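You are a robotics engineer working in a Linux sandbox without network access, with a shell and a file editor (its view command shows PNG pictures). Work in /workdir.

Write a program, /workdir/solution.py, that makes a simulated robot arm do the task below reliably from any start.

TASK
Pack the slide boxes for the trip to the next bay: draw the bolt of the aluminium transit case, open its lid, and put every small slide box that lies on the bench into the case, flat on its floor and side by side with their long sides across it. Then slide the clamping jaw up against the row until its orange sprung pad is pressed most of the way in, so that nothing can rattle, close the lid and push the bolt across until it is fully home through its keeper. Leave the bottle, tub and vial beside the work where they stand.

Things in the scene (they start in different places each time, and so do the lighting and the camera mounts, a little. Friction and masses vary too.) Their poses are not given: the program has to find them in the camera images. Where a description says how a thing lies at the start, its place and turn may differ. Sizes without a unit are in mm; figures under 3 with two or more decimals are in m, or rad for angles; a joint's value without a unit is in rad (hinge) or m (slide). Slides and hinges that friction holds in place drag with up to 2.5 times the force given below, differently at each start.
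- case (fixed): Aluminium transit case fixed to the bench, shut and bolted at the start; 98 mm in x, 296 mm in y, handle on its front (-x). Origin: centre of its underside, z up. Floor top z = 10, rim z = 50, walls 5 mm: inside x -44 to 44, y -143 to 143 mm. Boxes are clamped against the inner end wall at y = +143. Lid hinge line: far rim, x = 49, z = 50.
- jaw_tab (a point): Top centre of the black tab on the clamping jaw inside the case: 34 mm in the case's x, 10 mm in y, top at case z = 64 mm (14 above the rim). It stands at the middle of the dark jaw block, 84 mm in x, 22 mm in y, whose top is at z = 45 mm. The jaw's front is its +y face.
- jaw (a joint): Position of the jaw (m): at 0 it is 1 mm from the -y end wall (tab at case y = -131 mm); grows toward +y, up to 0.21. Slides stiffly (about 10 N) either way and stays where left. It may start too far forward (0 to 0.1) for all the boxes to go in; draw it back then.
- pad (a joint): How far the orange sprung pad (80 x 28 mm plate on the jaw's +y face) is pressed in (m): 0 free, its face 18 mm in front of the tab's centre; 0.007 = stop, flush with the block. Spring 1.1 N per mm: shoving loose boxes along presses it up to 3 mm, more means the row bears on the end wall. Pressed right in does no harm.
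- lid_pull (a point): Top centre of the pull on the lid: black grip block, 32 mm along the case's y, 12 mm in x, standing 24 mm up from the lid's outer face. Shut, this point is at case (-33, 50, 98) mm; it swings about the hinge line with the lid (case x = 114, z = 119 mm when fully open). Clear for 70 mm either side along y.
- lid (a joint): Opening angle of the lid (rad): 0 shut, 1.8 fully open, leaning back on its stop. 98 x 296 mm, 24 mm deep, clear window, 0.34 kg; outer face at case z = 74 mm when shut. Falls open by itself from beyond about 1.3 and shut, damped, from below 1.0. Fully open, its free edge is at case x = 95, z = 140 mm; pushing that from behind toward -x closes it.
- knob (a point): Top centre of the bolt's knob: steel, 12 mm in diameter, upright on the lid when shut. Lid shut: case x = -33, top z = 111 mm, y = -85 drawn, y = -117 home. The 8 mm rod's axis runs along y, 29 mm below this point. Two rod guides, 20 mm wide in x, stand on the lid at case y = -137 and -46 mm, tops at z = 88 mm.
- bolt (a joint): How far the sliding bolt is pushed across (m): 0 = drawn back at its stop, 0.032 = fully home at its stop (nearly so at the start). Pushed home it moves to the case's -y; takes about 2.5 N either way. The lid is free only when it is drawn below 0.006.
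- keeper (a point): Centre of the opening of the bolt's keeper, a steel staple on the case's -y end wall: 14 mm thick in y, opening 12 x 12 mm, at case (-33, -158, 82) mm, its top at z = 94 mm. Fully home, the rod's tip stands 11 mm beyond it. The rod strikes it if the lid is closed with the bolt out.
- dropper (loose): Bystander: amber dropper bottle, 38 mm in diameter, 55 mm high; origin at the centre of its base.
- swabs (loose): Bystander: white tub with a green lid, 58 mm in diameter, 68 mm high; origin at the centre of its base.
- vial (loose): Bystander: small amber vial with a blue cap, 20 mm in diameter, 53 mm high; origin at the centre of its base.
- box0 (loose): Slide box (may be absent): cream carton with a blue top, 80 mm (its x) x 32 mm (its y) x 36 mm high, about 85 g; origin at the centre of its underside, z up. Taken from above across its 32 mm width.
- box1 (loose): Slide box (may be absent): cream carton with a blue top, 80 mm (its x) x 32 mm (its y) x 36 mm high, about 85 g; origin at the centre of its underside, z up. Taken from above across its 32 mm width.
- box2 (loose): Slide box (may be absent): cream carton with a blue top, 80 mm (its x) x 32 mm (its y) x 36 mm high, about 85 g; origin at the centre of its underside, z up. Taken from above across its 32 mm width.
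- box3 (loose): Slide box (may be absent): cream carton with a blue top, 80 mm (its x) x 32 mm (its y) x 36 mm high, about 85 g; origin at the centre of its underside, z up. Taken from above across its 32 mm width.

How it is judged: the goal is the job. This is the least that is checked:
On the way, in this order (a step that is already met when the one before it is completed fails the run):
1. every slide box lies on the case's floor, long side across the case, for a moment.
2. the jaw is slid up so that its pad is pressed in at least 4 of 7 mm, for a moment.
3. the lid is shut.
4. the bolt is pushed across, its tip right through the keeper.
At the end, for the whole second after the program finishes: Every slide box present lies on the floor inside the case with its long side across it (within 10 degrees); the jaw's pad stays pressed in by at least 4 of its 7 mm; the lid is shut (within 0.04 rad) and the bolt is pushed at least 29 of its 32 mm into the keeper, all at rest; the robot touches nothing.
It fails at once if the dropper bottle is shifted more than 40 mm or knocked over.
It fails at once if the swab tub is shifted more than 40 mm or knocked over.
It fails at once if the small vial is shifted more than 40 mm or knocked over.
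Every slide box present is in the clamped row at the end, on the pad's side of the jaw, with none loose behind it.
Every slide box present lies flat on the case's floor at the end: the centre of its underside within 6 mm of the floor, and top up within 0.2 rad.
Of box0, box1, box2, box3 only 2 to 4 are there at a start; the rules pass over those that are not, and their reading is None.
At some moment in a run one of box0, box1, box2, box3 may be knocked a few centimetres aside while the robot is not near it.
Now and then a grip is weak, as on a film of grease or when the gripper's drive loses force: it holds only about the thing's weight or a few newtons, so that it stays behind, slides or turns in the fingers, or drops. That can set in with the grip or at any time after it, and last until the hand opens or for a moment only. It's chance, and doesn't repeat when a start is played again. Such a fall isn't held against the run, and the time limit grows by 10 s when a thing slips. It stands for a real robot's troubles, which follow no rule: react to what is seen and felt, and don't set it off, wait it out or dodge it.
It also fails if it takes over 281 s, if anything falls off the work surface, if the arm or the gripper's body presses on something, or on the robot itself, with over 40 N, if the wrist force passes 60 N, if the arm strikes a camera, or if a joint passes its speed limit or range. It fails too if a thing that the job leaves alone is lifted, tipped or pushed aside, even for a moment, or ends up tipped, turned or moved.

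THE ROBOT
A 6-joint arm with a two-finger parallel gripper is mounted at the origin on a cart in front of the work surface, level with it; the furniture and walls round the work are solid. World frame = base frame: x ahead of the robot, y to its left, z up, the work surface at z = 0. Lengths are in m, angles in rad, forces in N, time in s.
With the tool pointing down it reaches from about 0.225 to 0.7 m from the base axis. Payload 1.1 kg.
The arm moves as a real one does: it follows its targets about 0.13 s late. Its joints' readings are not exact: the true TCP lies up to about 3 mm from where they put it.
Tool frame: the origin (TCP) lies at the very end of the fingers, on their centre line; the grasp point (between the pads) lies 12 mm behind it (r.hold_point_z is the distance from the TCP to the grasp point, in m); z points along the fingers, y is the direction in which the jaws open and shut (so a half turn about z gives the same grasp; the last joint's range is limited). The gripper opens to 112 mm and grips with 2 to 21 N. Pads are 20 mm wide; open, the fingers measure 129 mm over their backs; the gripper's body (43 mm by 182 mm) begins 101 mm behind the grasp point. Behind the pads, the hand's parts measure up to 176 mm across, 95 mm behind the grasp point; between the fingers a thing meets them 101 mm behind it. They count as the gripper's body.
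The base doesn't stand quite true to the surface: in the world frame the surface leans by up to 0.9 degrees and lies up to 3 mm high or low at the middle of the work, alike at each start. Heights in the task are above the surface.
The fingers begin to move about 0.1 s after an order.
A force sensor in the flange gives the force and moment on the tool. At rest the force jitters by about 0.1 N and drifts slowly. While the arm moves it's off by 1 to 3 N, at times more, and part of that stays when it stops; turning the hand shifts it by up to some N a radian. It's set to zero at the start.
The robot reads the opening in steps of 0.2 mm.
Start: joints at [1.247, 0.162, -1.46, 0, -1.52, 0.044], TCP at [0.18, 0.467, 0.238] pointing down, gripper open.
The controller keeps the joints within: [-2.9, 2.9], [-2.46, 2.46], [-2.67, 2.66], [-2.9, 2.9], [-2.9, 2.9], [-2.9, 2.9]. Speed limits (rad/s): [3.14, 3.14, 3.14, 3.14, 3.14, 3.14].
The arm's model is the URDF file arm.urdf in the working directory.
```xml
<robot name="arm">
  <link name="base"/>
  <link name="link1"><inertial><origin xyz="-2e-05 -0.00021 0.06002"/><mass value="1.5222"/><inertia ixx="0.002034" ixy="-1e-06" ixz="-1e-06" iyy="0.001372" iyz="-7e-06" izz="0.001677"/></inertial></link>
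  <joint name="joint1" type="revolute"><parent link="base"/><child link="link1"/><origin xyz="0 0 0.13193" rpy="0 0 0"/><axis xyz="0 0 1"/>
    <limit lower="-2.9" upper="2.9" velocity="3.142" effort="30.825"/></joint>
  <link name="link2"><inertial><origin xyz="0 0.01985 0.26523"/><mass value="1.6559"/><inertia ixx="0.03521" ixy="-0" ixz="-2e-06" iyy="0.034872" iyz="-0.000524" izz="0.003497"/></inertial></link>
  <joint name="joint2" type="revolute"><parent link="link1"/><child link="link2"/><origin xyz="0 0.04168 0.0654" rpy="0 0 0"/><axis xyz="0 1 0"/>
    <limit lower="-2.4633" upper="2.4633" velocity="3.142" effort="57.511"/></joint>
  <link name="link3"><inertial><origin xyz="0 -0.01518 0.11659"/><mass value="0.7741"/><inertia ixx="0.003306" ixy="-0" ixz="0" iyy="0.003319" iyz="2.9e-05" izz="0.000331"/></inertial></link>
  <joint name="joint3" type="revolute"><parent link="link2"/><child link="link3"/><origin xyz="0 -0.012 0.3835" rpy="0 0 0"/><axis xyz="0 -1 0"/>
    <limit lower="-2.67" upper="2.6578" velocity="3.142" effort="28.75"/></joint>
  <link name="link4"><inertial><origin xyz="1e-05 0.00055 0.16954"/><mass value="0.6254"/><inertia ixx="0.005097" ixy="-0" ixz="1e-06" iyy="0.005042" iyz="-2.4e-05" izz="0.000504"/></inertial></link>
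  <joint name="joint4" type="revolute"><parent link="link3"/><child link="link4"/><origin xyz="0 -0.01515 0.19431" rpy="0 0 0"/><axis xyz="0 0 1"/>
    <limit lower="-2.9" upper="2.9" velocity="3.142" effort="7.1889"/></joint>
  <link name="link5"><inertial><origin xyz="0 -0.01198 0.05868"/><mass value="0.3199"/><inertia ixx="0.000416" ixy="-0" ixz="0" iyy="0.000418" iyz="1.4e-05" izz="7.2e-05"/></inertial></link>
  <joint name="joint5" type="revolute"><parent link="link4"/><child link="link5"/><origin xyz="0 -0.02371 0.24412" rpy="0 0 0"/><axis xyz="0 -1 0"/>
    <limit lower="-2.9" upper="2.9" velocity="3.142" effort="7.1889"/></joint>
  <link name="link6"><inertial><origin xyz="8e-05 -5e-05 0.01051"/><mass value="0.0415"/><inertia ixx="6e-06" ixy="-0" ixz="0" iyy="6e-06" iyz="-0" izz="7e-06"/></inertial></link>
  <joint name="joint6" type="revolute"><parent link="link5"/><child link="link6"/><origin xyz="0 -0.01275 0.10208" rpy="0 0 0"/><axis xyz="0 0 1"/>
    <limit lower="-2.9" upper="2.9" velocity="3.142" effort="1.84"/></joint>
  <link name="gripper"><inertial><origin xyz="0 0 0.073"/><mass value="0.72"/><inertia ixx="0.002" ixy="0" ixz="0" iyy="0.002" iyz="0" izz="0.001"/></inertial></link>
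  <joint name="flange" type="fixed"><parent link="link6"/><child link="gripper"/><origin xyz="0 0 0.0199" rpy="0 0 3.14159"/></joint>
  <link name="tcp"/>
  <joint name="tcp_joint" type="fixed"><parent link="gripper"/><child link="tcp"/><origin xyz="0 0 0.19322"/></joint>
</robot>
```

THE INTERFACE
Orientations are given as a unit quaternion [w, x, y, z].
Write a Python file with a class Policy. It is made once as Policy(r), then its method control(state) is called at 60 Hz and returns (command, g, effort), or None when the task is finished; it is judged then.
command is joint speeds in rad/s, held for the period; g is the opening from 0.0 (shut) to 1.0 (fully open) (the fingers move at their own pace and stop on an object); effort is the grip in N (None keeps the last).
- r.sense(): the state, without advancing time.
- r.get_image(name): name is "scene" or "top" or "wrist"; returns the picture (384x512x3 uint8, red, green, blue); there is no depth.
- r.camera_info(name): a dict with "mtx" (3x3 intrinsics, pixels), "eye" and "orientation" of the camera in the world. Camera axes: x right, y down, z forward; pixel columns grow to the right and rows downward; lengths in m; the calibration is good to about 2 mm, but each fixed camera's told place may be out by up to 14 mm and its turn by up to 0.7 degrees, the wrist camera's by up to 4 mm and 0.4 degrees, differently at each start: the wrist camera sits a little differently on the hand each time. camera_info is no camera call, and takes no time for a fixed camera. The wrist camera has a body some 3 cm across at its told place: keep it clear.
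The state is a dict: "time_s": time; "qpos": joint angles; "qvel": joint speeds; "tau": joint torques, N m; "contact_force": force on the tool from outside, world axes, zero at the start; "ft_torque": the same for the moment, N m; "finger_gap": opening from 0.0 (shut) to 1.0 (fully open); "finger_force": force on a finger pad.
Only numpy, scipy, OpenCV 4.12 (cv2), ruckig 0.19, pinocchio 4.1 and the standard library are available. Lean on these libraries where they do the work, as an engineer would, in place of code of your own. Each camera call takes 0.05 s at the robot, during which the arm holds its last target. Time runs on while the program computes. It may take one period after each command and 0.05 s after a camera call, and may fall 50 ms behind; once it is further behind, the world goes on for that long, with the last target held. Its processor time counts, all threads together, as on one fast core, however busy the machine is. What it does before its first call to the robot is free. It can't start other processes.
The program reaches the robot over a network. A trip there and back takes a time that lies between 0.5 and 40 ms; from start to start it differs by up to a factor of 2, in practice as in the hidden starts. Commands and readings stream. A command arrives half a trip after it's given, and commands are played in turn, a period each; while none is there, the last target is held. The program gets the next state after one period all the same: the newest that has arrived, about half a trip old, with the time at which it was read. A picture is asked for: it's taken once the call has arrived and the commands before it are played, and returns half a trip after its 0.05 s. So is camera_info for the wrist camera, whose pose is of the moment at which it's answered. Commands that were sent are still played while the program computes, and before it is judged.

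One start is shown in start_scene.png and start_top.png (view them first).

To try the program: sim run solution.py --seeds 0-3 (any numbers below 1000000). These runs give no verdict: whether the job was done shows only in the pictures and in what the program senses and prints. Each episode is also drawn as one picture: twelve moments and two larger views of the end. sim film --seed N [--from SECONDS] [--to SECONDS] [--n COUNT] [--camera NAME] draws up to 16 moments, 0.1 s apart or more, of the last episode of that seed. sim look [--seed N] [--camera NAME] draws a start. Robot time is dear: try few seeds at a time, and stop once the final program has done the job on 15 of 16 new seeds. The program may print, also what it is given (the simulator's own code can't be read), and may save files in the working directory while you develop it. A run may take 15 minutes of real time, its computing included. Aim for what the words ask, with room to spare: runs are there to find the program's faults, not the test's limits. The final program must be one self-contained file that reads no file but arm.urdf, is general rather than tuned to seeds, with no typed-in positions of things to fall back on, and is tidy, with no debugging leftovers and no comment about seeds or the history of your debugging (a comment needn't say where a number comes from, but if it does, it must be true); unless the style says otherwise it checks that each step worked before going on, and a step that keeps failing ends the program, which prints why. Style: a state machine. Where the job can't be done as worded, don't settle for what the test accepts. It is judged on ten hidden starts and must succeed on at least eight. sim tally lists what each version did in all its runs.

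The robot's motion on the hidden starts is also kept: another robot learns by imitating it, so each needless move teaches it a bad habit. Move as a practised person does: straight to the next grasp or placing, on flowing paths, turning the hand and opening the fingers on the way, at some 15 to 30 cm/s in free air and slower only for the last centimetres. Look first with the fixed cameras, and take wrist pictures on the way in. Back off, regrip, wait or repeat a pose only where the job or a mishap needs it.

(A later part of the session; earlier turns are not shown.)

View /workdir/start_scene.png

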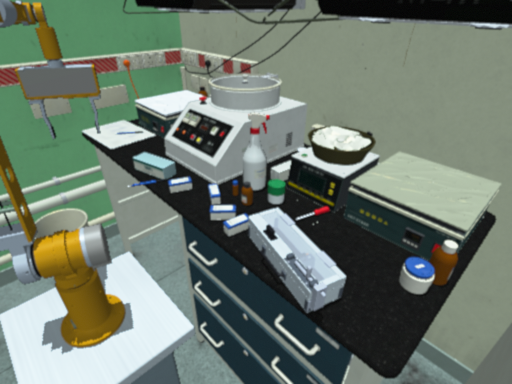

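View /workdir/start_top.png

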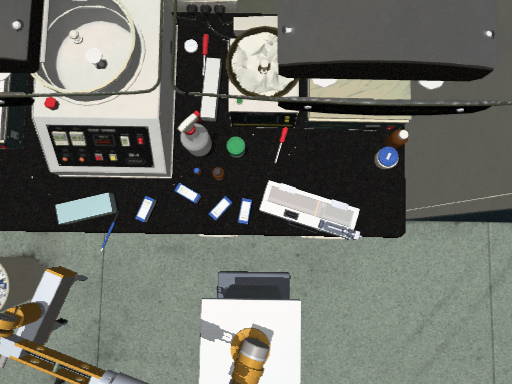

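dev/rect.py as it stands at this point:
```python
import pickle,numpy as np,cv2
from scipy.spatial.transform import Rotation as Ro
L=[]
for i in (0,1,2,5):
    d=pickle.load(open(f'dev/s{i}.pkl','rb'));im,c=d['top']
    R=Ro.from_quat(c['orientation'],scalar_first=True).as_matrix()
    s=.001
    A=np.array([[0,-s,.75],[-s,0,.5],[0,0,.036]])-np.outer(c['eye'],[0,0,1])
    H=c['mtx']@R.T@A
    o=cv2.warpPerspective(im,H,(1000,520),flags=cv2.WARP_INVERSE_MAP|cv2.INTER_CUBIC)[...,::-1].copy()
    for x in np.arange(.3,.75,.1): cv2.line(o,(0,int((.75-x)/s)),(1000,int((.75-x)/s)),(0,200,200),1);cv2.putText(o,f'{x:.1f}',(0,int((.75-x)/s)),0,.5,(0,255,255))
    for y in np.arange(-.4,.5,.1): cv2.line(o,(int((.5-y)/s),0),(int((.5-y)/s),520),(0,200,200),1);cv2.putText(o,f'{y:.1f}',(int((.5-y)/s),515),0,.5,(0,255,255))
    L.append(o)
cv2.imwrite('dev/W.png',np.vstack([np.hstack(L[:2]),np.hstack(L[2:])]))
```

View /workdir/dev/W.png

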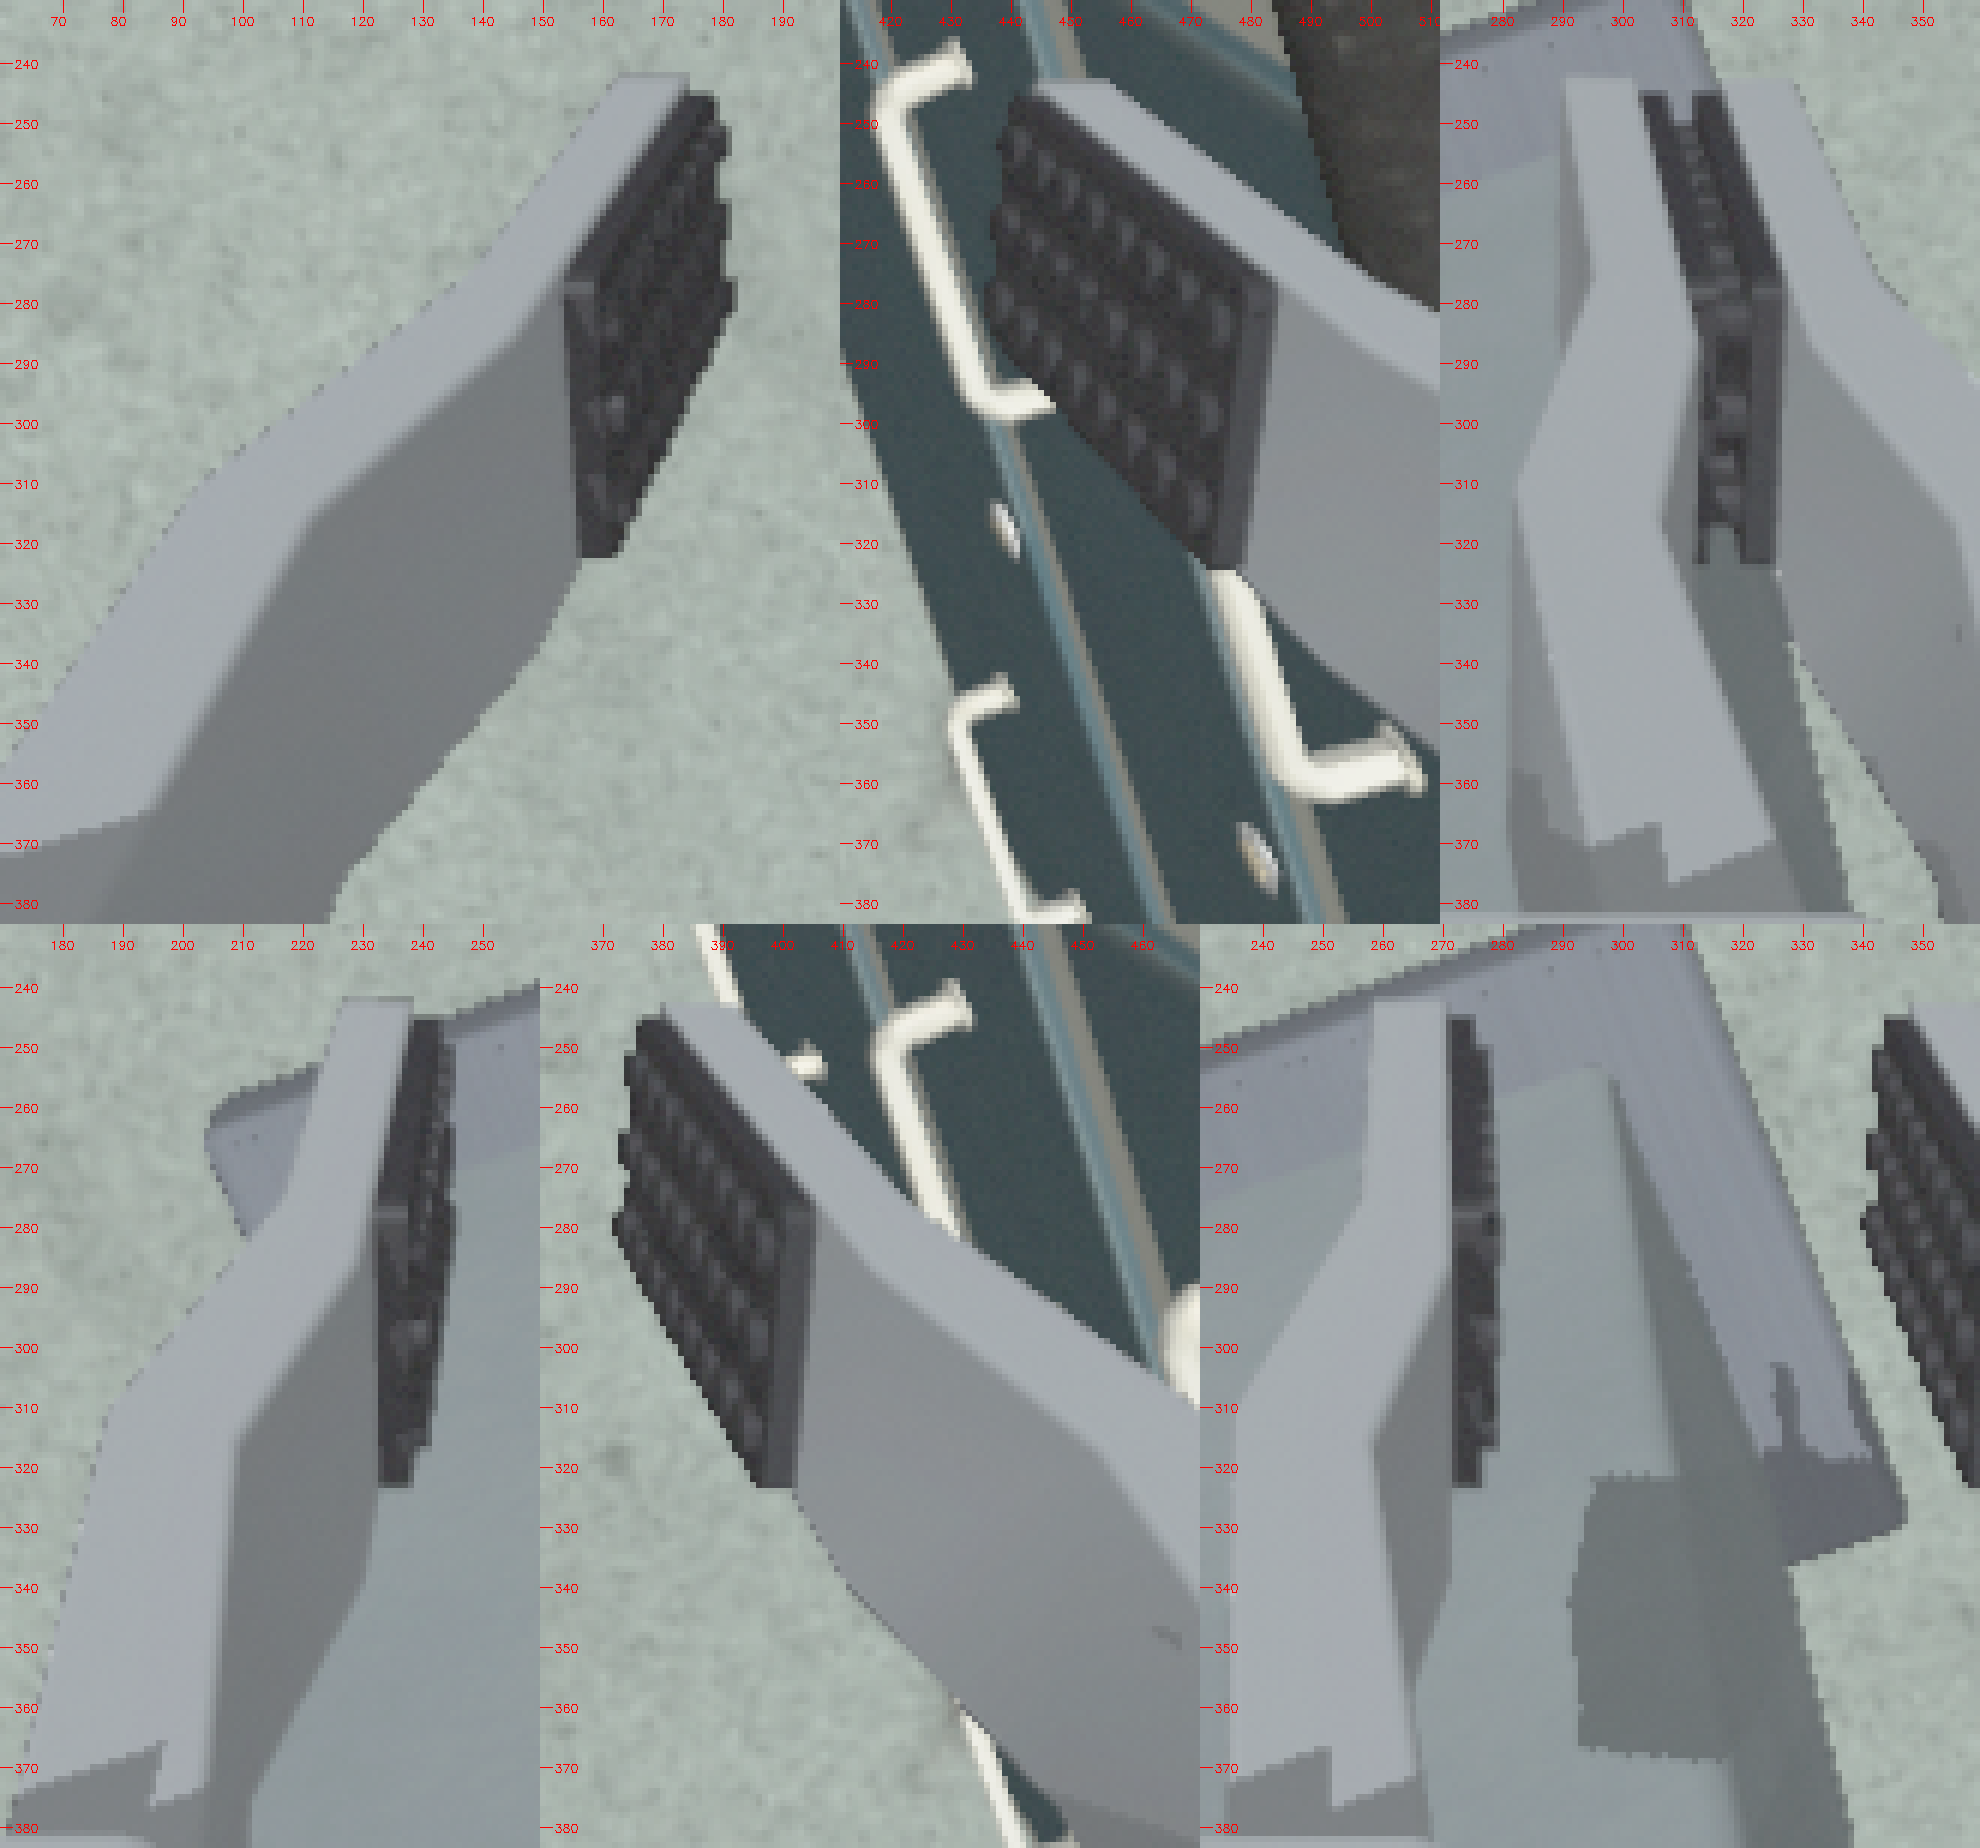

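```bash
cd /workdir; cat > dev/tri.py <<'E'
import numpy as np
from scipy.optimize import least_squares
from scipy.spatial.transform import Rotation as Ro
np.set_printoptions(precision=2,suppress=True)
K=np.array([[419.73,0,266.34],[0,419.73,200.758],[0,0,1]])
R0=Ro.from_matrix([[.0008,-.9734,-.2293],[1,.0008,.0002],[-.0001,-.2293,.9734]]);p0=np.array([65.8,-17.1,-172.7])
G=[111.96,56.1,27.93,.49]
# feature: list of (gap idx, side, u, v)
F={'padtip':[(0,-1,174,244.6),(0,1,444.5,245.2),(3,-1,303,244.5),(3,1,316.3,244.5),(1,-1,238.3,245.2),(1,1,380,244.6),(2,-1,270.6,244.5),(2,1,348,244.6)],
'padtopn':[(0,-1,153.3,276.3),(0,1,484.5,277),(3,-1,311.3,277),(3,1,327.3,277),(1,-1,232,276.5),(1,1,405.5,276.5),(2,-1,271.5,276.5)],
'padtopf':[(0,-1,156,322.4),(0,1,479,324.2),(3,-1,312,323.3),(3,1,325.3,323.3),(1,-1,232.5,323.2),(1,1,402.3,323.3),(2,-1,271.5,323.2)],
'outtip':[(0,-1,162.5,241.7),(0,1,456,242.4),(3,-1,290.5,242.3),(3,1,328,242.4),(1,-1,226.7,241.6),(2,-1,258.5,241.6)],
'outknee':[(0,-1,140,276),(3,-1,294.7,276),(3,1,342.5,276),(1,-1,217.5,276),(2,-1,256.3,276)],
'outknee2':[(0,-1,93,310),(3,-1,282.3,310),(1,-1,187.5,310),(2,-1,235.3,310)],
'inknee':[(0,-1,145,286),(3,-1,312.5,287),(3,1,331,287),(1,-1,229,287),(1,1,415.5,287.5)],
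'inknee2':[(0,-1,111.5,315.5),(3,-1,306.3,317),(1,-1,209,316),(1,1,453,317.5),(2,-1,258,316.5)],
'pimple':[(0,-1,182.3,280),(0,1,435.5,281),(1,1,371.5,280),(2,1,339.5,279.5)]}
def res(x):
    R=(R0*Ro.from_rotvec(x[3:6])).as_matrix();p=p0+x[:3];o=[]
    P=x[6:].reshape(-1,3)
    for q,obs in zip(P,F.values()):
        for g,s,u,v in obs:
            c=K@R.T@(np.array([q[0],s*(q[1]+G[g]/2),q[2]])-p);o+=list(c[:2]/c[2]-[u,v])
    o+=list(x[3:6]/.005)+[(P[1,0]+P[2,0])*5,P[3,2]*5]
    return np.array(o)
r=least_squares(res,np.r_[np.zeros(6),np.tile([5,3,-20.],len(F))])
print(r.x[:3],np.degrees(r.x[3:6]),r.fun.std());[print(k,q) for k,q in zip(F,r.x[6:].reshape(-1,3))]
E
python3 dev/tri.py
```

```text
[ 3.15 -1.41 -1.19] [ 0.   -0.08 -0.12] 0.3412052194455784
padtip [ 8.67  2.71 -0.97]
padtopn [  8.77   2.64 -35.44]
padtopf [ -8.77   2.39 -36.59]
outtip [ 9.55  7.95 -0.  ]
outknee [  7.99   8.22 -33.2 ]
outknee2 [  9.24  13.67 -60.98]
inknee [  9.06   2.91 -44.56]
inknee2 [  9.1    6.91 -64.45]
pimple [-6.92 -0.58 -2.99]
```

```bash
cd /workdir; cat > dev/vis.py <<'E'
import math
import cv2
import numpy as np
import pinocchio as pin
from scipy.spatial.transform import Rotation
cv2.setNumThreads(1)
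MM=1e-3
def rigid(shift=(0, 0, 0), turn=(0, 0, 0)):
    T = np.eye(4)
    T[:3, :3] = pin.exp3(np.array(turn, float))
    T[:3, 3] = shift
    return T
def apply(T, points):
    return np.asarray(points, float) @ T[:3, :3].T + T[:3, 3]
def heading(T):
    return math.atan2(T[1, 0], T[0, 0])
def told_pose(info):
    T = rigid(info["eye"])
    T[:3, :3] = Rotation.from_quat(info["orientation"], scalar_first=True).as_matrix()
    return T

class View:
    """A picture with its intrinsics and the pose of the camera that took it."""

    def __init__(self, image, K, pose):
        self.image, self.K, self.pose = image, K, pose
        r, g, b = cv2.split(image.astype(np.float32))
        self.light = np.log(np.minimum(np.minimum(r, g), b) + 25)
        self.blue = (b - np.maximum(r, g)) / (b + 25)
        self.orange = (r - b) / (r + 25)

    def project(self, T, points):
        p = apply(np.linalg.inv(self.pose) @ T, points) @ self.K.T
        return p[..., :2] / p[..., 2:]

    def plan(self, channel, T, xs, ys, z, fill=0.0):
        """The channel resampled on the grid xs (rows) by ys (columns) of the plane z of frame T."""
        grid = np.array([[0, xs[1] - xs[0], xs[0]], [ys[1] - ys[0], 0, ys[0]], [0, 0, z], [0, 0, 1]])
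        H = self.K @ (np.linalg.inv(self.pose) @ T)[:3] @ grid
        return cv2.warpPerspective(channel, H, (len(ys), len(xs)), borderValue=fill,
                                   flags=cv2.WARP_INVERSE_MAP | cv2.INTER_LINEAR)

class Edges:
    """Straight model edges, sampled. Each is (from, to, direction of the side that reads higher), in mm."""

    def __init__(self, lines, step):
        points, along, inward, index = [], [], [], []
        for i, (a, b, side) in enumerate(lines):
            a, b = np.array(a, float), np.array(b, float)
            length = np.linalg.norm(b - a)
            for u in np.linspace(0, 1, max(3, int(length / step) + 1)):
                points.append(a + u * (b - a))
                along.append((b - a) / length)
                inward.append(side)
                index.append(i)
        self.points, self.along, self.inward = (np.array(v) * MM for v in (points, along, inward))
        self.index = np.array(index)

def find_edges(view, channel, T, edges, reach, contrast):
    """Searches across each projected edge sample; gives the pixels found, the normals and which are real."""
    uv = view.project(T, edges.points)
    tangent = view.project(T, edges.points + edges.along) - uv
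    normal = tangent[:, ::-1] * [1, -1] / np.linalg.norm(tangent, axis=1, keepdims=True)
    normal *= np.sign(np.sum(normal * (view.project(T, edges.points + edges.inward) - uv), 1))[:, None]
    steps = np.arange(-reach - 1.5, reach + 1.6, 0.5)
    xy = (uv[:, None] + steps[:, None] * normal[:, None]).astype(np.float32)
    profile = cv2.remap(channel, xy, None, cv2.INTER_LINEAR, borderMode=cv2.BORDER_REPLICATE)
    rise = profile[:, 4:] - profile[:, :-4]
    steps = steps[2:-2]
    best = 1 + np.argmax((rise * (1 - 0.4 * (steps / reach) ** 2))[:, 1:-1], 1)
    a, b, c = (rise[np.arange(len(uv)), best + k] for k in (-1, 0, 1))
    offset = steps[best] + 0.5 * np.clip((a - c) / np.minimum(2 * (a - 2 * b + c), -1e-6), -1, 1)
    found = uv + offset[:, None] * normal
    inside = np.all((found > 2) & (found < np.array(channel.shape[::-1]) - 3), 1)
    return found, normal, inside & (b > contrast), inside

def fit_edges(views, channel, T, edges, spread, reaches, contrast):
    """Refines the pose T of an edge model in the views.

    spread is how far T may be out (shifts, then turns, in its own frame). Gives the pose and,
    for each line of the model, the share of its visible samples that lie on an edge."""
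    x, spread = np.zeros(6), np.array(spread, float)
    def pose(v):
        return T @ rigid(v[:3] * spread[:3], v[3:] * spread[3:])
    for reach in reaches:
        seen = [find_edges(v, getattr(v, channel), pose(x), edges, reach, contrast) for v in views]
        real = np.concatenate([s[2] for s in seen])
        def misfit(v):
            P = pose(v)
            return np.concatenate([np.sum((view.project(P, edges.points) - s[0]) * s[1], 1)
                                   for view, s in zip(views, seen)])
        e, x0 = misfit(x), x.copy()
        J = np.stack([(misfit(x + 1e-3 * d) - e) / 1e-3 for d in np.eye(6)], 1)
        for scale in np.geomspace(reach, max(reach / 8, 0.6), 5):
            w = real / (1 + ((e + J @ (x - x0)) / scale) ** 2) ** 2
            x = np.linalg.solve((J.T * w) @ J + np.eye(6), (J.T * w) @ (J @ x0 - e))
    good = real & (np.abs(misfit(x)) < 1.2)
    index = np.tile(edges.index, len(views))
    inside = np.concatenate([s[3] for s in seen])
    return pose(x), np.bincount(index, good) / np.maximum(np.bincount(index, inside), 1)

def rectangle(hx, hy, z, trim):
    return [((s * hx, trim - hy, z), (s * hx, hy - trim, z), (-s, 0, 0)) for s in (-1, 1)] + \
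           [((trim - hx, s * hy, z), (hx - trim, s * hy, z), (0, -s, 0)) for s in (-1, 1)]

PAD_EDGES = Edges([line for s in (-1, 1) for line in (
    ((8.7, s * 58.7, -4), (8.75, s * 58.65, -33), (0, s, 0)),
    ((7, s * 58.6, -35.55), (-7, s * 58.4, -36.5), (0, s, 0)))], 1.0)
LID_EDGES = Edges([((-49, -30, 74), (-49, 145, 74), (1, 0, 0)),
                   ((49, -50, 74), (49, 50, 74), (-1, 0, 0)),
                   ((49, 118, 74), (49, 145, 74), (-1, 0, 0)),
                   ((49, -145, 74), (49, -118, 74), (-1, 0, 0)),
                   ((-46, 148, 74), (46, 148, 74), (0, -1, 0)),
                   ((-10, -148, 74), (46, -148, 74), (0, 1, 0)),
                   ((-49, -140, 74), (-49, -35, 74), (1, 0, 0))], 3.0)
BOX_EDGES = Edges(rectangle(40, 16, 36, 2), 2.0)

def calibrate_wrist(image, K, mount):
    view = View(image, K, mount)
    T, share = fit_edges([view], "light", np.eye(4), PAD_EDGES, [.004, .004, .004, 1e-5, 1e-5, .004], (16, 8, 3, 2), 0.08)
    return np.linalg.inv(T) @ mount, share

def find_case(view, near, span, turns):
    """Coarse pose of the shut case: a bright 98 x 296 mm oblong, with the dark pull, on a darker ground."""
    cell, best = 4 * MM, (-np.inf, None)
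    xs = np.arange(-span[0] - 0.07, span[0] + 0.07, cell)
    ys = np.arange(-span[1] - 0.17, span[1] + 0.17, cell)
    for turn in turns:
        T = near @ rigid(turn=(0, 0, turn))
        plan = view.plan(view.light, T, xs, ys, 74 * MM, fill=4.5)
        inner, outer = cv2.blur(plan, (73, 25)), cv2.blur(plan, (81, 33))
        score = inner - (outer * 81 * 33 - inner * 73 * 25) / (81 * 33 - 73 * 25)
        score += 0.2 * (inner - np.roll(cv2.blur(plan, (9, 5)), (8, -13), (0, 1)))
        _, top, _, (j, i) = cv2.minMaxLoc(score[17:-17, 42:-42])
        if top > best[0]:
            best = top, T @ rigid((xs[i + 17], ys[j + 42], 0))
    return best

def find_boxes(view, T, xs, ys, least=0.13):
    """Coarse poses of the upright boxes standing on the plane z = 0 of T: two blue ends with a pale label between."""
    cell = xs[1] - xs[0]
    pad = int(0.045 / cell) + 1
    blur = (int(round(0.006 / cell)) | 1,) * 2
    blue = np.pad(cv2.blur(view.plan(view.blue, T, xs, ys, 36 * MM), blur), pad)
    light = np.pad(view.plan(view.light, T, xs, ys, 36 * MM), pad)
    label = np.where(light > 4.4, 0.4, 0).astype(np.float32) - blue
    best, turn = np.zeros((2, len(xs), len(ys)), np.float32)
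    for a in np.arange(0, np.pi, np.pi / 24):
        def at(img, x, y):
            i = pad + round((x * math.cos(a) - y * math.sin(a)) * MM / cell)
            j = pad + round((x * math.sin(a) + y * math.cos(a)) * MM / cell)
            return img[i:i + len(xs), j:j + len(ys)]
        parts = [at(blue, x, y) for x in (-35, 35) for y in (-9, 9)] + [at(label, x, 0) for x in (-20, 0, 20)]
        score = 0.7 * np.minimum.reduce(parts) + 0.3 * sum(parts[:4]) / 4
        turn[score > best] = a
        best = np.maximum(best, score)
    boxes = []
    while best.max() > least:
        i, j = np.unravel_index(best.argmax(), best.shape)
        boxes.append((T @ rigid((xs[i], ys[j], 0), (0, 0, turn[i, j])), best[i, j]))
        cv2.circle(best, (int(j), int(i)), int(0.026 / cell), 0, -1)
    return boxes
E
cat > dev/t1.py <<'E'
exec(open('dev/vis.py').read())
import pickle,glob,time
np.set_printoptions(precision=2,suppress=True,linewidth=200)
m=pin.buildModelFromUrdf('arm.urdf');D=m.createData();f=m.getFrameId('tcp')
def fk(q): pin.framesForwardKinematics(m,D,q);return D.oMf[f].homogeneous.copy()
def show(T): return np.r_[T[:3,3]*1000,Rotation.from_matrix(T[:3,:3]).as_euler('ZYX',degrees=True)]
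A=[]
for i in range(8):
    d=pickle.load(open(f'dev/s{i}.pkl','rb'));im,c=d['wrist']
    M=np.linalg.inv(fk(d['st']['qpos']))@told_pose(c)
    t=time.time();M2,sh=calibrate_wrist(im,c['mtx'],M);A.append((M2-M)[:3,3]*1e3);print(i,A[-1],sh,time.time()-t)
    im,c=d['top'];v=View(im,c['mtx'],told_pose(c))
    t=time.time();s,T=find_case(v,rigid((.45,0,0)),(.25,.45),np.radians(np.arange(-60,61,4)));t1=time.time()
    T2,sh=fit_edges([v],'light',T,LID_EDGES,[.01,.01,1e-5,1e-5,1e-5,.05],(4,2),.1);print('  case',s,show(T),show(T2),sh,t1-t)
    t=time.time();B=find_boxes(v,np.eye(4),np.arange(.2,.7,.003),np.arange(-.55,.55,.003),.08);t=time.time()-t
    for b,s in B:
        b2,sh=fit_edges([v],'blue',b,BOX_EDGES,[.005,.005,1e-5,1e-5,1e-5,.1],(2,1.5),.05);print('     box',round(s,2),show(b),show(b2),sh,round(t,3))
print(np.mean(A,0))
O=[]
for fn in sorted(glob.glob('dev/ex1_*.pkl')):
    log,pics=pickle.load(open(fn,'rb'));p=pics[1];K=p['ci']['mtx']
    M=np.linalg.inv(fk(p['st']['qpos']))@told_pose(p['ci']);M,_=calibrate_wrist(p['im'],K,M)
    c=pics[0]['ci'];s,T0=find_case(View(pics[0]['im'],c['mtx'],told_pose(c)),rigid((.45,0,0)),(.25,.45),np.radians(np.arange(-60,61,4)))
    print(fn,show(T0));V=[];row=[]
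    for p in pics:
        if p['cam']!='wrist':continue
        v=View(p['im'],K,fk(p['st']['qpos'])@M)
        if p['tag']=='boxes':
            for b,s in find_boxes(v,np.eye(4),np.arange(.3,.6,.002),np.arange(0,.45,.002),.08):
                b2,sh=fit_edges([v],'blue',b,BOX_EDGES,[.005,.005,.005,.005,.005,.1],(6,3,2),.05);print('     box',round(s,2),show(b),show(b2),sh)
        if p['tag'][0]!='c':continue
        if p['tag']=='c1': s,T=find_case(v,T0,(.04,.04),np.radians([-4,-2,0,2,4]));print(s,show(T))
        t=time.time();T2,sh=fit_edges([v],'light',T,LID_EDGES,[.01,.01,.005,.01,.01,.05],(10,5,2),.1);print(p['tag'],show(T2),sh,time.time()-t)
        if p['tag']=='c1':T=T2
        if p['tag']=='c2m':
            st0=log[p['n']][0];print('   dt',p['st']['time_s']-p['t0'],show(fk(p['st']['qpos']))-show(fk(log[p['n']][0]['qpos'])),show(told_pose(p['ci']))-show(v.pose))
            v0=View(p['im'],K,fk(st0['qpos'])@M);print('   before',show(fit_edges([v0],'light',T,LID_EDGES,[.01,.01,.005,.01,.01,.05],(10,5,2),.1)[0]))
            continue
        V.append(v);o=p['im'][...,::-1].copy()
        for u in list(v.project(T2,LID_EDGES.points))+list(v.project(T2,np.array([[-33,-117,111],[-33,50,98],[-33,-158,94]])*MM)):cv2.circle(o,(int(u[0]+.5),int(u[1]+.5)),1,(0,0,255),-1)
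        row.append(o)
    O.append(np.hstack(row))
    print('all',show(fit_edges(V,'light',T,LID_EDGES,[.01,.01,.005,.01,.01,.05],(5,2),.1)[0]))
cv2.imwrite('dev/W.png',np.vstack(O))
E
python3 dev/t1.py
```

View /workdir/dev/W.png

```text
0 [ 2.36 -1.85  0.12] [1. 1. 1. 1.] 0.0077974796295166016
  case 1.3317651748657227 [ 450.03 -212.94    0.    -28.      0.      0.  ] [ 444.56 -210.75    0.    -29.03   -0.     -0.  ] [0.98 0.   0.   1.   1.   0.   0.89] 0.021269559860229492
     box 0.32 [440.  167.    0.  112.5   0.    0. ] [438.45 167.22   0.   110.33  -0.    -0.  ] [1.   1.   0.95 1.  ] 0.008
     box 0.31 [482.  344.    0.   67.5   0.    0. ] [482.56 344.27   0.    72.5   -0.     0.  ] [1.  1.  0.9 1. ] 0.008
     box 0.3 [530.   77.    0.    7.5   0.    0. ] [528.46  77.55   0.    10.38  -0.    -0.  ] [1.   1.   1.   0.36] 0.008
     box 0.1 [476.  110.    0.  127.5   0.    0. ] [475.06 109.99  -0.   131.12   0.    -0.  ] [0.53 0.73 0.51 0.44] 0.008
1 [ 1.77  2.03 -0.18] [1. 1. 1. 1.] 0.00498652458190918
  case 1.5736645460128784 [ 502.53 -223.12    0.    -16.      0.      0.  ] [ 499.15 -221.1     0.    -17.11   -0.     -0.  ] [0.76 0.71 1.   0.   1.   1.   0.94] 0.018658876419067383
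     box 0.31 [506.    8.    0.  112.5   0.    0. ] [503.6    7.84   0.   111.53   0.    -0.  ] [1. 1. 1. 1.] 0.007
     box 0.29 [380.  326.    0.    7.5   0.    0. ] [379.57 328.46   0.     6.73  -0.     0.  ] [1.   1.   1.   0.72] 0.007
2 [ 3.01 -1.62 -1.28] [1. 1. 1. 1.] 0.004775047302246094
  case 1.3985799551010132 [ 448.38 -207.53    0.    -28.      0.      0.  ] [ 444.27 -207.45    0.    -27.95   -0.     -0.  ] [0.8  0.97 0.2  1.   1.   0.   0.89] 0.01862812042236328
     box 0.33 [488.  158.    0.  157.5   0.    0. ] [486.41 157.25   0.   158.56   0.    -0.  ] [1.   1.   0.46 0.92] 0.007
     box 0.32 [470.  290.    0.   97.5   0.    0. ] [469.36 289.42   0.   100.25  -0.    -0.  ] [1.   1.   0.97 0.97] 0.007
     box 0.31 [407.  215.    0.   82.5   0.    0. ] [404.86 215.84   0.    79.56  -0.    -0.  ] [1.   1.   1.   0.82] 0.007
     box 0.27 [461.   17.    0.   52.5   0.    0. ] [461.13  17.3    0.    53.32  -0.    -0.  ] [1.   1.   0.56 1.  ] 0.007
     box 0.11 [419.  179.    0.  157.5   0.    0. ] [421.11 182.02   0.   159.01  -0.     0.  ] [1.   0.8  0.31 0.69] 0.007
     box 0.11 [467.  218.    0.   82.5   0.    0. ] [467.77 217.88   0.    79.72  -0.     0.  ] [0.6  0.6  0.41 0.59] 0.007
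     box 0.11 [554. 164.   0.  15.   0.   0.] [553.79 162.44  -0.     9.5    0.     0.  ] [0.67 0.8  0.36 0.38] 0.007
3 [ 0.08 -0.8   0.8 ] [1. 1. 1. 1.] 0.003359079360961914
  case 1.323939323425293 [ 434.9  -228.62    0.    -20.      0.      0.  ] [ 431.73 -227.15    0.    -20.59   -0.     -0.  ] [1.   1.   1.   1.   1.   0.   0.86] 0.018731355667114258
     box 0.32 [392.  305.    0.   22.5   0.    0. ] [393.23 304.44   0.    25.69  -0.     0.  ] [1.   1.   1.   0.62] 0.007
     box 0.29 [413. 218.   0.  60.   0.   0.] [411.95 217.43   0.    56.42  -0.     0.  ] [1.   1.   1.   0.97] 0.007
4 [-0.75 -0.63 -3.82] [1. 1. 1. 1.] 0.002811908721923828
  case 1.3837001323699951 [ 434.48 -191.08    0.    -28.      0.      0.  ] [ 434.86 -190.68    0.    -28.84   -0.      0.  ] [1.   1.   1.   1.   1.   1.   0.94] 0.018549203872680664
     box 0.33 [425.  134.    0.    7.5   0.    0. ] [424.68 134.21   0.     4.45  -0.     0.  ] [1.   1.   1.   0.74] 0.007
     box 0.33 [434. 263.   0.  15.   0.   0.] [434.12 261.84   0.    15.85  -0.     0.  ] [1.   1.   0.97 1.  ] 0.007
5 [-2.67 -1.91 -2.31] [1. 1. 1. 1.] 0.0046918392181396484
  case 1.3826220035552979 [ 441.76 -175.85    0.    -24.      0.      0.  ] [ 442.18 -175.62    0.    -25.83   -0.     -0.  ] [0.95 1.   1.   1.   1.   1.   1.  ] 0.018838882446289062
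     box 0.33 [401. 314.   0.  75.   0.   0.] [399.07 314.48   0.    74.54  -0.    -0.  ] [1.   1.   0.95 1.  ] 0.007
     box 0.32 [527.  41.   0.   0.   0.   0.] [526.51  41.58   0.    -1.01  -0.    -0.  ] [1. 1. 1. 1.] 0.007
6 [ 0.43 -1.89  2.06] [1. 1. 1. 1.] 0.0038568973541259766
  case 1.0444403886795044 [ 441.74 -215.25    0.    -24.      0.      0.  ] [ 440.27 -214.44    0.    -23.66   -0.     -0.  ] [1.   1.   1.   1.   1.   1.   0.92] 0.018691539764404297
     box 0.31 [503.   38.    0.   82.5   0.    0. ] [503.34  38.93   0.    75.96  -0.    -0.  ] [1.   1.   0.97 1.  ] 0.007
     box 0.29 [383.  302.    0.  172.5   0.    0. ] [383.36 302.7    0.   178.27   0.    -0.  ] [1.   1.   0.67 1.  ] 0.007
     box 0.29 [467.  275.    0.   52.5   0.    0. ] [467.9  274.37   0.    53.72  -0.     0.  ] [1. 1. 1. 1.] 0.007
     box 0.09 [452.  302.    0.    7.5   0.    0. ] [453.6  305.08   0.     4.28   0.    -0.  ] [1.   0.2  0.31 0.26] 0.007
     box 0.09 [437. 272.   0. 135.   0.   0.] [437.63 269.41  -0.   137.39  -0.    -0.  ] [1.   0.4  0.23 0.49] 0.007
7 [0.4  0.47 0.23] [1. 1. 1. 1.] 0.004464149475097656
  case 1.3594378232955933 [ 448.67 -170.17    0.    -24.      0.      0.  ] [ 445.59 -171.13    0.    -25.7    -0.     -0.  ] [1.   1.   1.   1.   1.   1.   0.94] 0.01827406883239746
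     box 0.34 [449. 359.   0.  60.   0.   0.] [448.55 359.58   0.    62.92  -0.     0.  ] [1. 1. 1. 1.] 0.007
     box 0.31 [545.  47.   0.  60.   0.   0.] [544.7   48.79   0.    57.61  -0.    -0.  ] [1.   1.   0.72 1.  ] 0.007
[ 0.58 -0.77 -0.55]
dev/ex1_0.3631.pkl [ 448.38 -207.53    0.    -28.      0.      0.  ]
     box 0.38 [476. 152.   0. 165.   0.   0.] [475.72 152.05  -4.91 162.13  -0.01   0.04] [1. 1. 1. 1.]
     box 0.37 [394. 210.   0.  75.   0.   0.] [394.09 209.04  -4.19  78.51  -0.04   0.07] [1. 1. 1. 1.]
     box 0.37 [458. 282.   0. 105.   0.   0.] [457.12 282.44  -7.75 101.9    0.04  -0.  ] [1. 1. 1. 1.]
     box 0.11 [410. 176.   0. 165.   0.   0.] [410.13 175.82  -3.99 158.46   0.01  -0.01] [0.8  0.4  0.21 0.26]
     box 0.09 [458.  210.    0.   82.5   0.    0. ] [461.08 211.17  -0.37  84.89   0.     0.01] [0.27 0.2  0.05 0.13]
1.27104651927948 [ 432.98 -215.2     0.    -28.      0.      0.  ]
c1 [ 433.72 -215.78   -1.92  -28.13   -0.43   -0.59] [1.   1.   1.   1.   1.   1.   0.97] 0.0021758079528808594
c2m [ 431.14 -220.23   -7.58  -28.36   -0.97   -0.8 ] [1.   1.   1.   1.   0.94 0.84 0.97] 0.0022516250610351562
   dt 0.06670000000000087 [-3.49 -5.53 -6.64 -0.33  0.09 -0.04] [-3.43 -0.06 -1.31 -0.11  0.   -0.  ]
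   before [ 434.75 -214.47   -0.94  -28.03   -0.99   -0.75]
c2 [ 433.69 -215.34   -2.08  -28.07   -0.8    -0.76] [1.   1.   1.   1.   1.   0.84 0.81] 0.002382040023803711
c3 [ 433.02 -214.81   -2.22  -28.07   -0.42   -0.74] [1.   1.   0.   1.   0.   0.95 0.75] 0.002337932586669922
c4 [ 433.82 -216.14   -2.26  -28.22   -0.58   -0.57] [0.85 1.   1.   0.   1.   0.   1.  ] 0.0025894641876220703
all [ 433.15 -215.55   -2.34  -28.25   -0.19   -0.83]
dev/ex1_0.3700.pkl [ 502.53 -223.12    0.    -16.      0.      0.  ]
     box 0.25 [390.  312.    0.    7.5   0.    0. ] [389.46 309.94  -2.34   7.08  -0.06   0.07] [0.2  1.   0.97 1.  ]
1.1283947229385376 [ 511.03 -244.29    0.    -16.      0.      0.  ]
c1 [ 511.41 -243.31   -1.44  -15.42   -0.41   -0.54] [1. 1. 1. 1. 1. 1. 1.] 0.0022444725036621094
c2m [ 509.51 -248.1    -7.11  -15.66   -1.03   -0.42] [1.   1.   1.   1.   0.81 1.   1.  ] 0.0023741722106933594
   dt 0.06670000000000087 [-2.72 -6.23 -6.76 -0.31  0.15 -0.01] [-1.19  2.43 -0.22  0.19 -0.    0.  ]
   before [ 512.47 -241.67   -0.29  -15.36   -1.07   -0.4 ]
c2 [ 511.26 -243.05   -1.72  -15.38   -0.7    -0.45] [1. 1. 1. 1. 1. 1. 1.] 0.0022974014282226562
c3 [ 510.44 -242.92   -2.24  -15.39   -0.36   -0.54] [1. 1. 0. 1. 0. 1. 1.] 0.0023260116577148438
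c4 [ 511.57 -243.57   -2.2   -15.43   -0.58   -0.62] [1. 1. 1. 0. 1. 0. 1.] 0.002265453338623047
all [ 510.84 -243.11   -1.89  -15.53   -0.11   -0.55]
dev/ex1_0.3801.pkl [ 450.03 -212.94    0.    -28.      0.      0.  ]
     box 0.35 [470. 340.   0.  75.   0.   0.] [472.13 341.04  -3.73  75.18  -0.06  -0.03] [1. 1. 1. 1.]
     box 0.33 [432.  166.    0.  112.5   0.    0. ] [430.91 166.04  -4.68 110.05  -0.04   0.05] [1. 1. 1. 1.]
     box 0.19 [516.  86.   0.  15.   0.   0.] [520.57  87.43  12.99  12.34   0.01  -0.11] [1. 0. 1. 1.]
     box 0.09 [470.  114.    0.  127.5   0.    0. ] [471.76 114.16  -2.49 128.08  -0.01   0.  ] [0.2  0.13 0.03 0.08]
1.2061446905136108 [ 441.84 -215.14    0.    -30.      0.      0.  ]
c1 [ 442.02 -215.59   -1.81  -29.28   -0.34   -0.12] [1.   1.   1.   1.   1.   0.79 0.81] 0.002158641815185547
c2m [ 438.88 -219.95   -7.27  -29.55   -0.72   -0.1 ] [1.   1.   1.   1.   1.   0.74 0.81] 0.0022199153900146484
   dt 0.06659999999999933 [-3.78 -5.38 -6.64 -0.33  0.09 -0.05] [-2.97 -0.37  0.11  0.19 -0.   -0.  ]
   before [ 442.78 -214.24   -0.62  -29.22   -0.73   -0.06]
c2 [ 441.22 -215.61   -1.98  -29.27   -0.37   -0.08] [1.   1.   1.   1.   1.   0.74 0.81] 0.0021233558654785156
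c3 [ 440.65 -215.47   -1.96  -29.24   -0.31   -0.15] [1.   0.97 0.   1.   0.   0.74 0.78] 0.0024051666259765625
c4 [ 441.83 -216.86   -2.54  -29.35   -0.52   -0.1 ] [0.85 1.   1.   0.   1.   0.   1.  ] 0.002357006072998047
all [ 440.58 -215.5    -2.39  -29.47    0.38    0.03]
```

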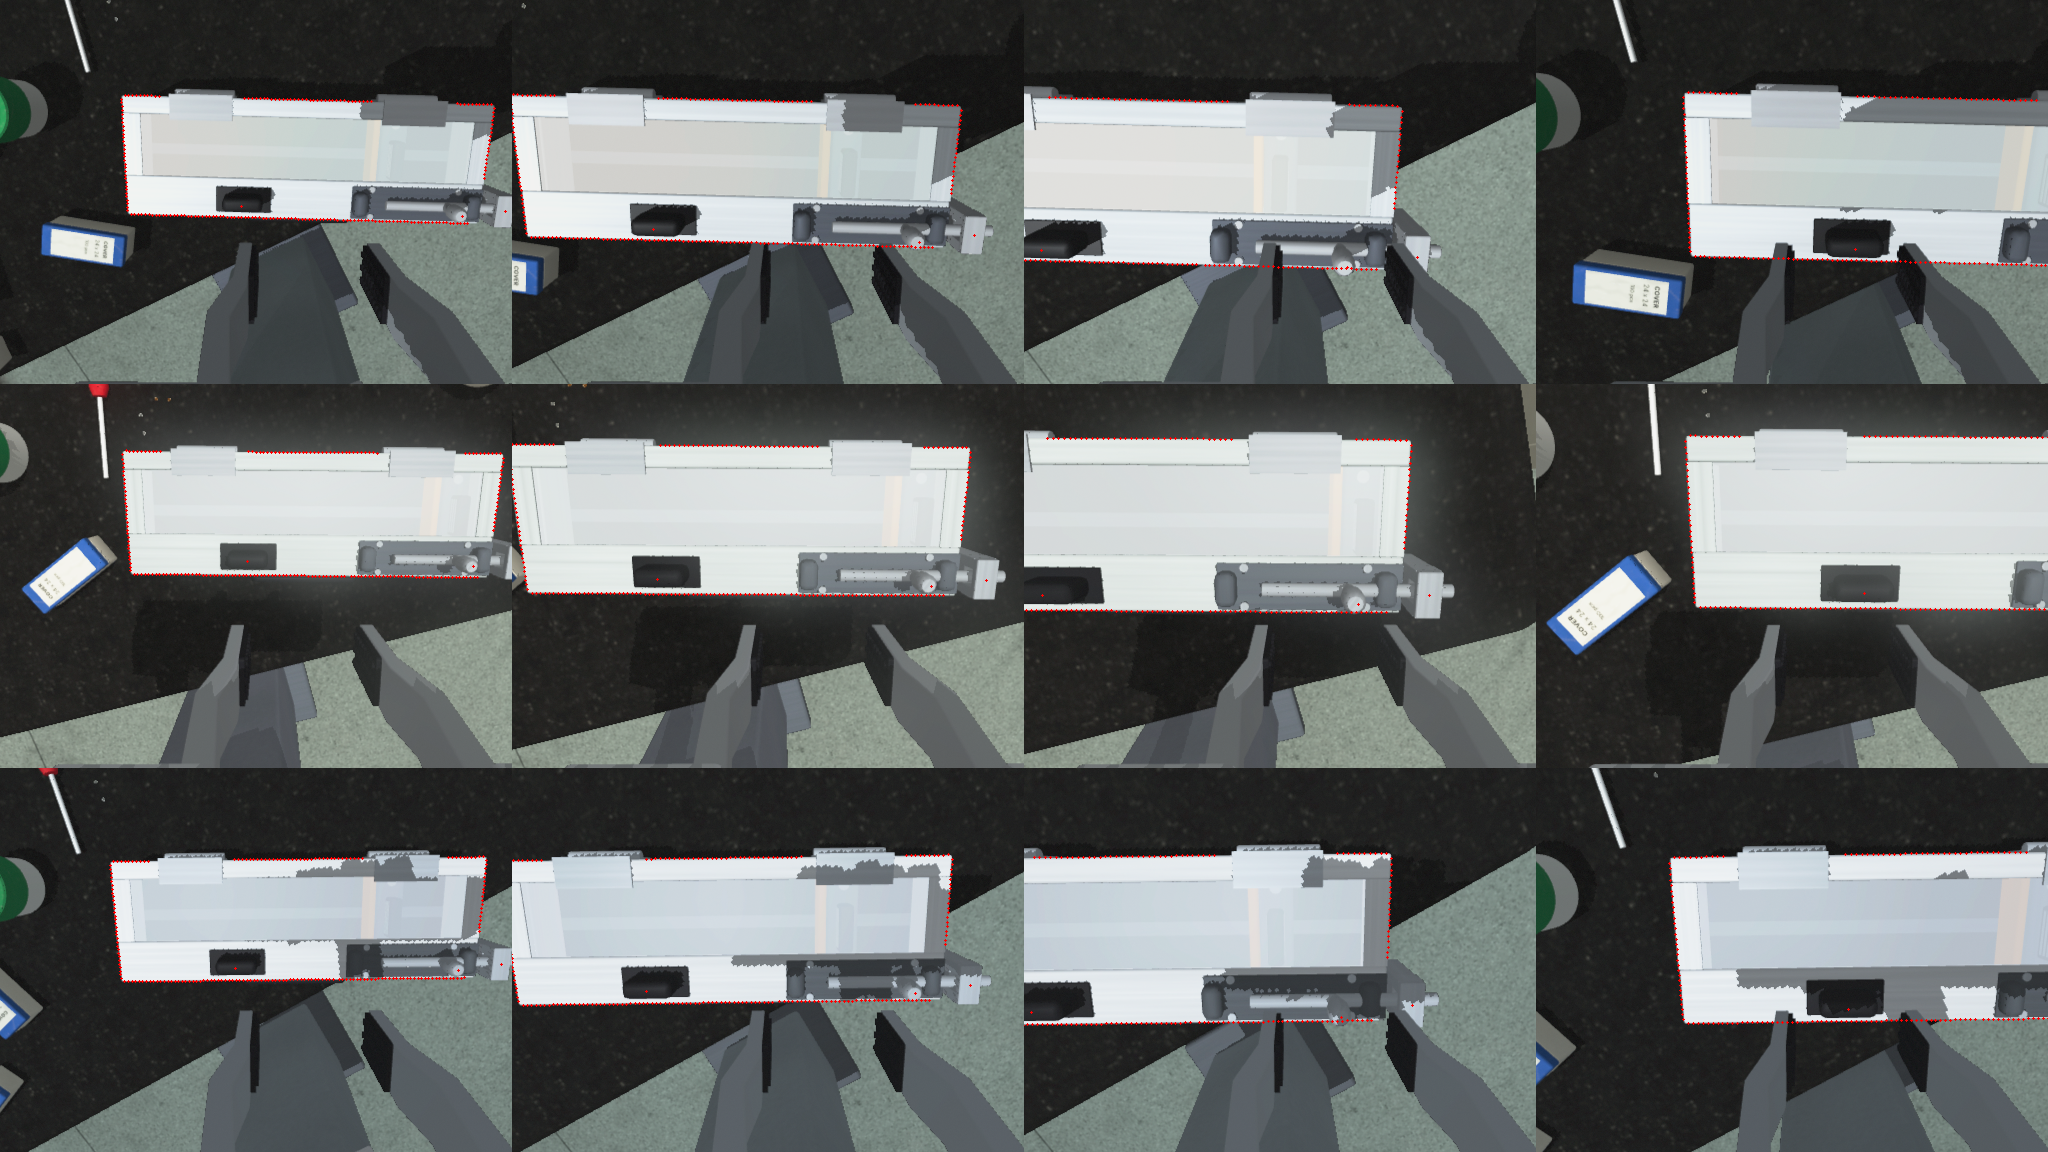

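```bash
cd /workdir; time sim look --seed 8 --camera top; python3 - <<'E'
import pickle,numpy as np,glob,cv2
log,pics=pickle.load(open('dev/ex1_0.3631.pkl','rb'))
for p in pics[:3]:print(p['st']['time_s'],p['st']['qpos'])
for l in log[:6]:print(l[0]['time_s'],l[0]['qpos'],l[1])
for f in glob.glob('pics/*look*'):print(f,cv2.imread(f).shape)
E
```

```text
picture: /workdir/pics/look_1.png
0.0583 [ 1.24446945  0.16149096 -1.45995422  0.00294645 -1.52331786  0.04374644]
0.1167 [ 1.24438451  0.16148926 -1.45993854  0.0028952  -1.52334008  0.043755  ]
0.9833 [ 1.2488157   0.15870046 -1.46277142 -0.00275757 -1.51663937  0.04583567]
0.0 [ 1.2444359   0.16149892 -1.45996413  0.00292273 -1.52333997  0.04376737] [ 1.24628217e+00  1.58743984e-01 -1.46334005e+00 -2.60208521e-18
 -1.51950862e+00  4.57523511e-02]
0.2417 [ 1.24445121  0.16149682 -1.45992216  0.00293872 -1.52334442  0.04376237] [ 1.24628217e+00  1.58743984e-01 -1.46334005e+00 -8.04942379e-18
 -1.51950862e+00  4.57523511e-02]
0.2583 [ 1.24444791  0.16147662 -1.45991167  0.00292161 -1.52333359  0.04374942] [ 1.24628217e+00  1.58743984e-01 -1.46334005e+00 -1.76764431e-18
 -1.51950862e+00  4.57523511e-02]
0.275 [ 1.24440712  0.16140731 -1.45998184  0.00291274 -1.52324254  0.04376233] [ 1.24628217e+00  1.58743984e-01 -1.46334005e+00 -2.72352655e-18
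 -1.51950862e+00  4.57523511e-02]
0.2917 [ 1.24443174  0.16120117 -1.46005471  0.00264126 -1.52294887  0.04377525] [ 1.24628217e+00  1.58743984e-01 -1.46334005e+00 -8.17086513e-18
 -1.51950862e+00  4.57523511e-02]
0.3083 [ 1.24454369  0.1609245  -1.45999105  0.0021815  -1.5224397   0.04383997] [ 1.24628217e+00  1.58743984e-01 -1.46334005e+00 -1.88908565e-18
 -1.51950862e+00  4.57523511e-02]
pics/look_1.png (384, 512, 3)

real	0m2.292s
user	0m0.027s
sys	0m0.005s
```

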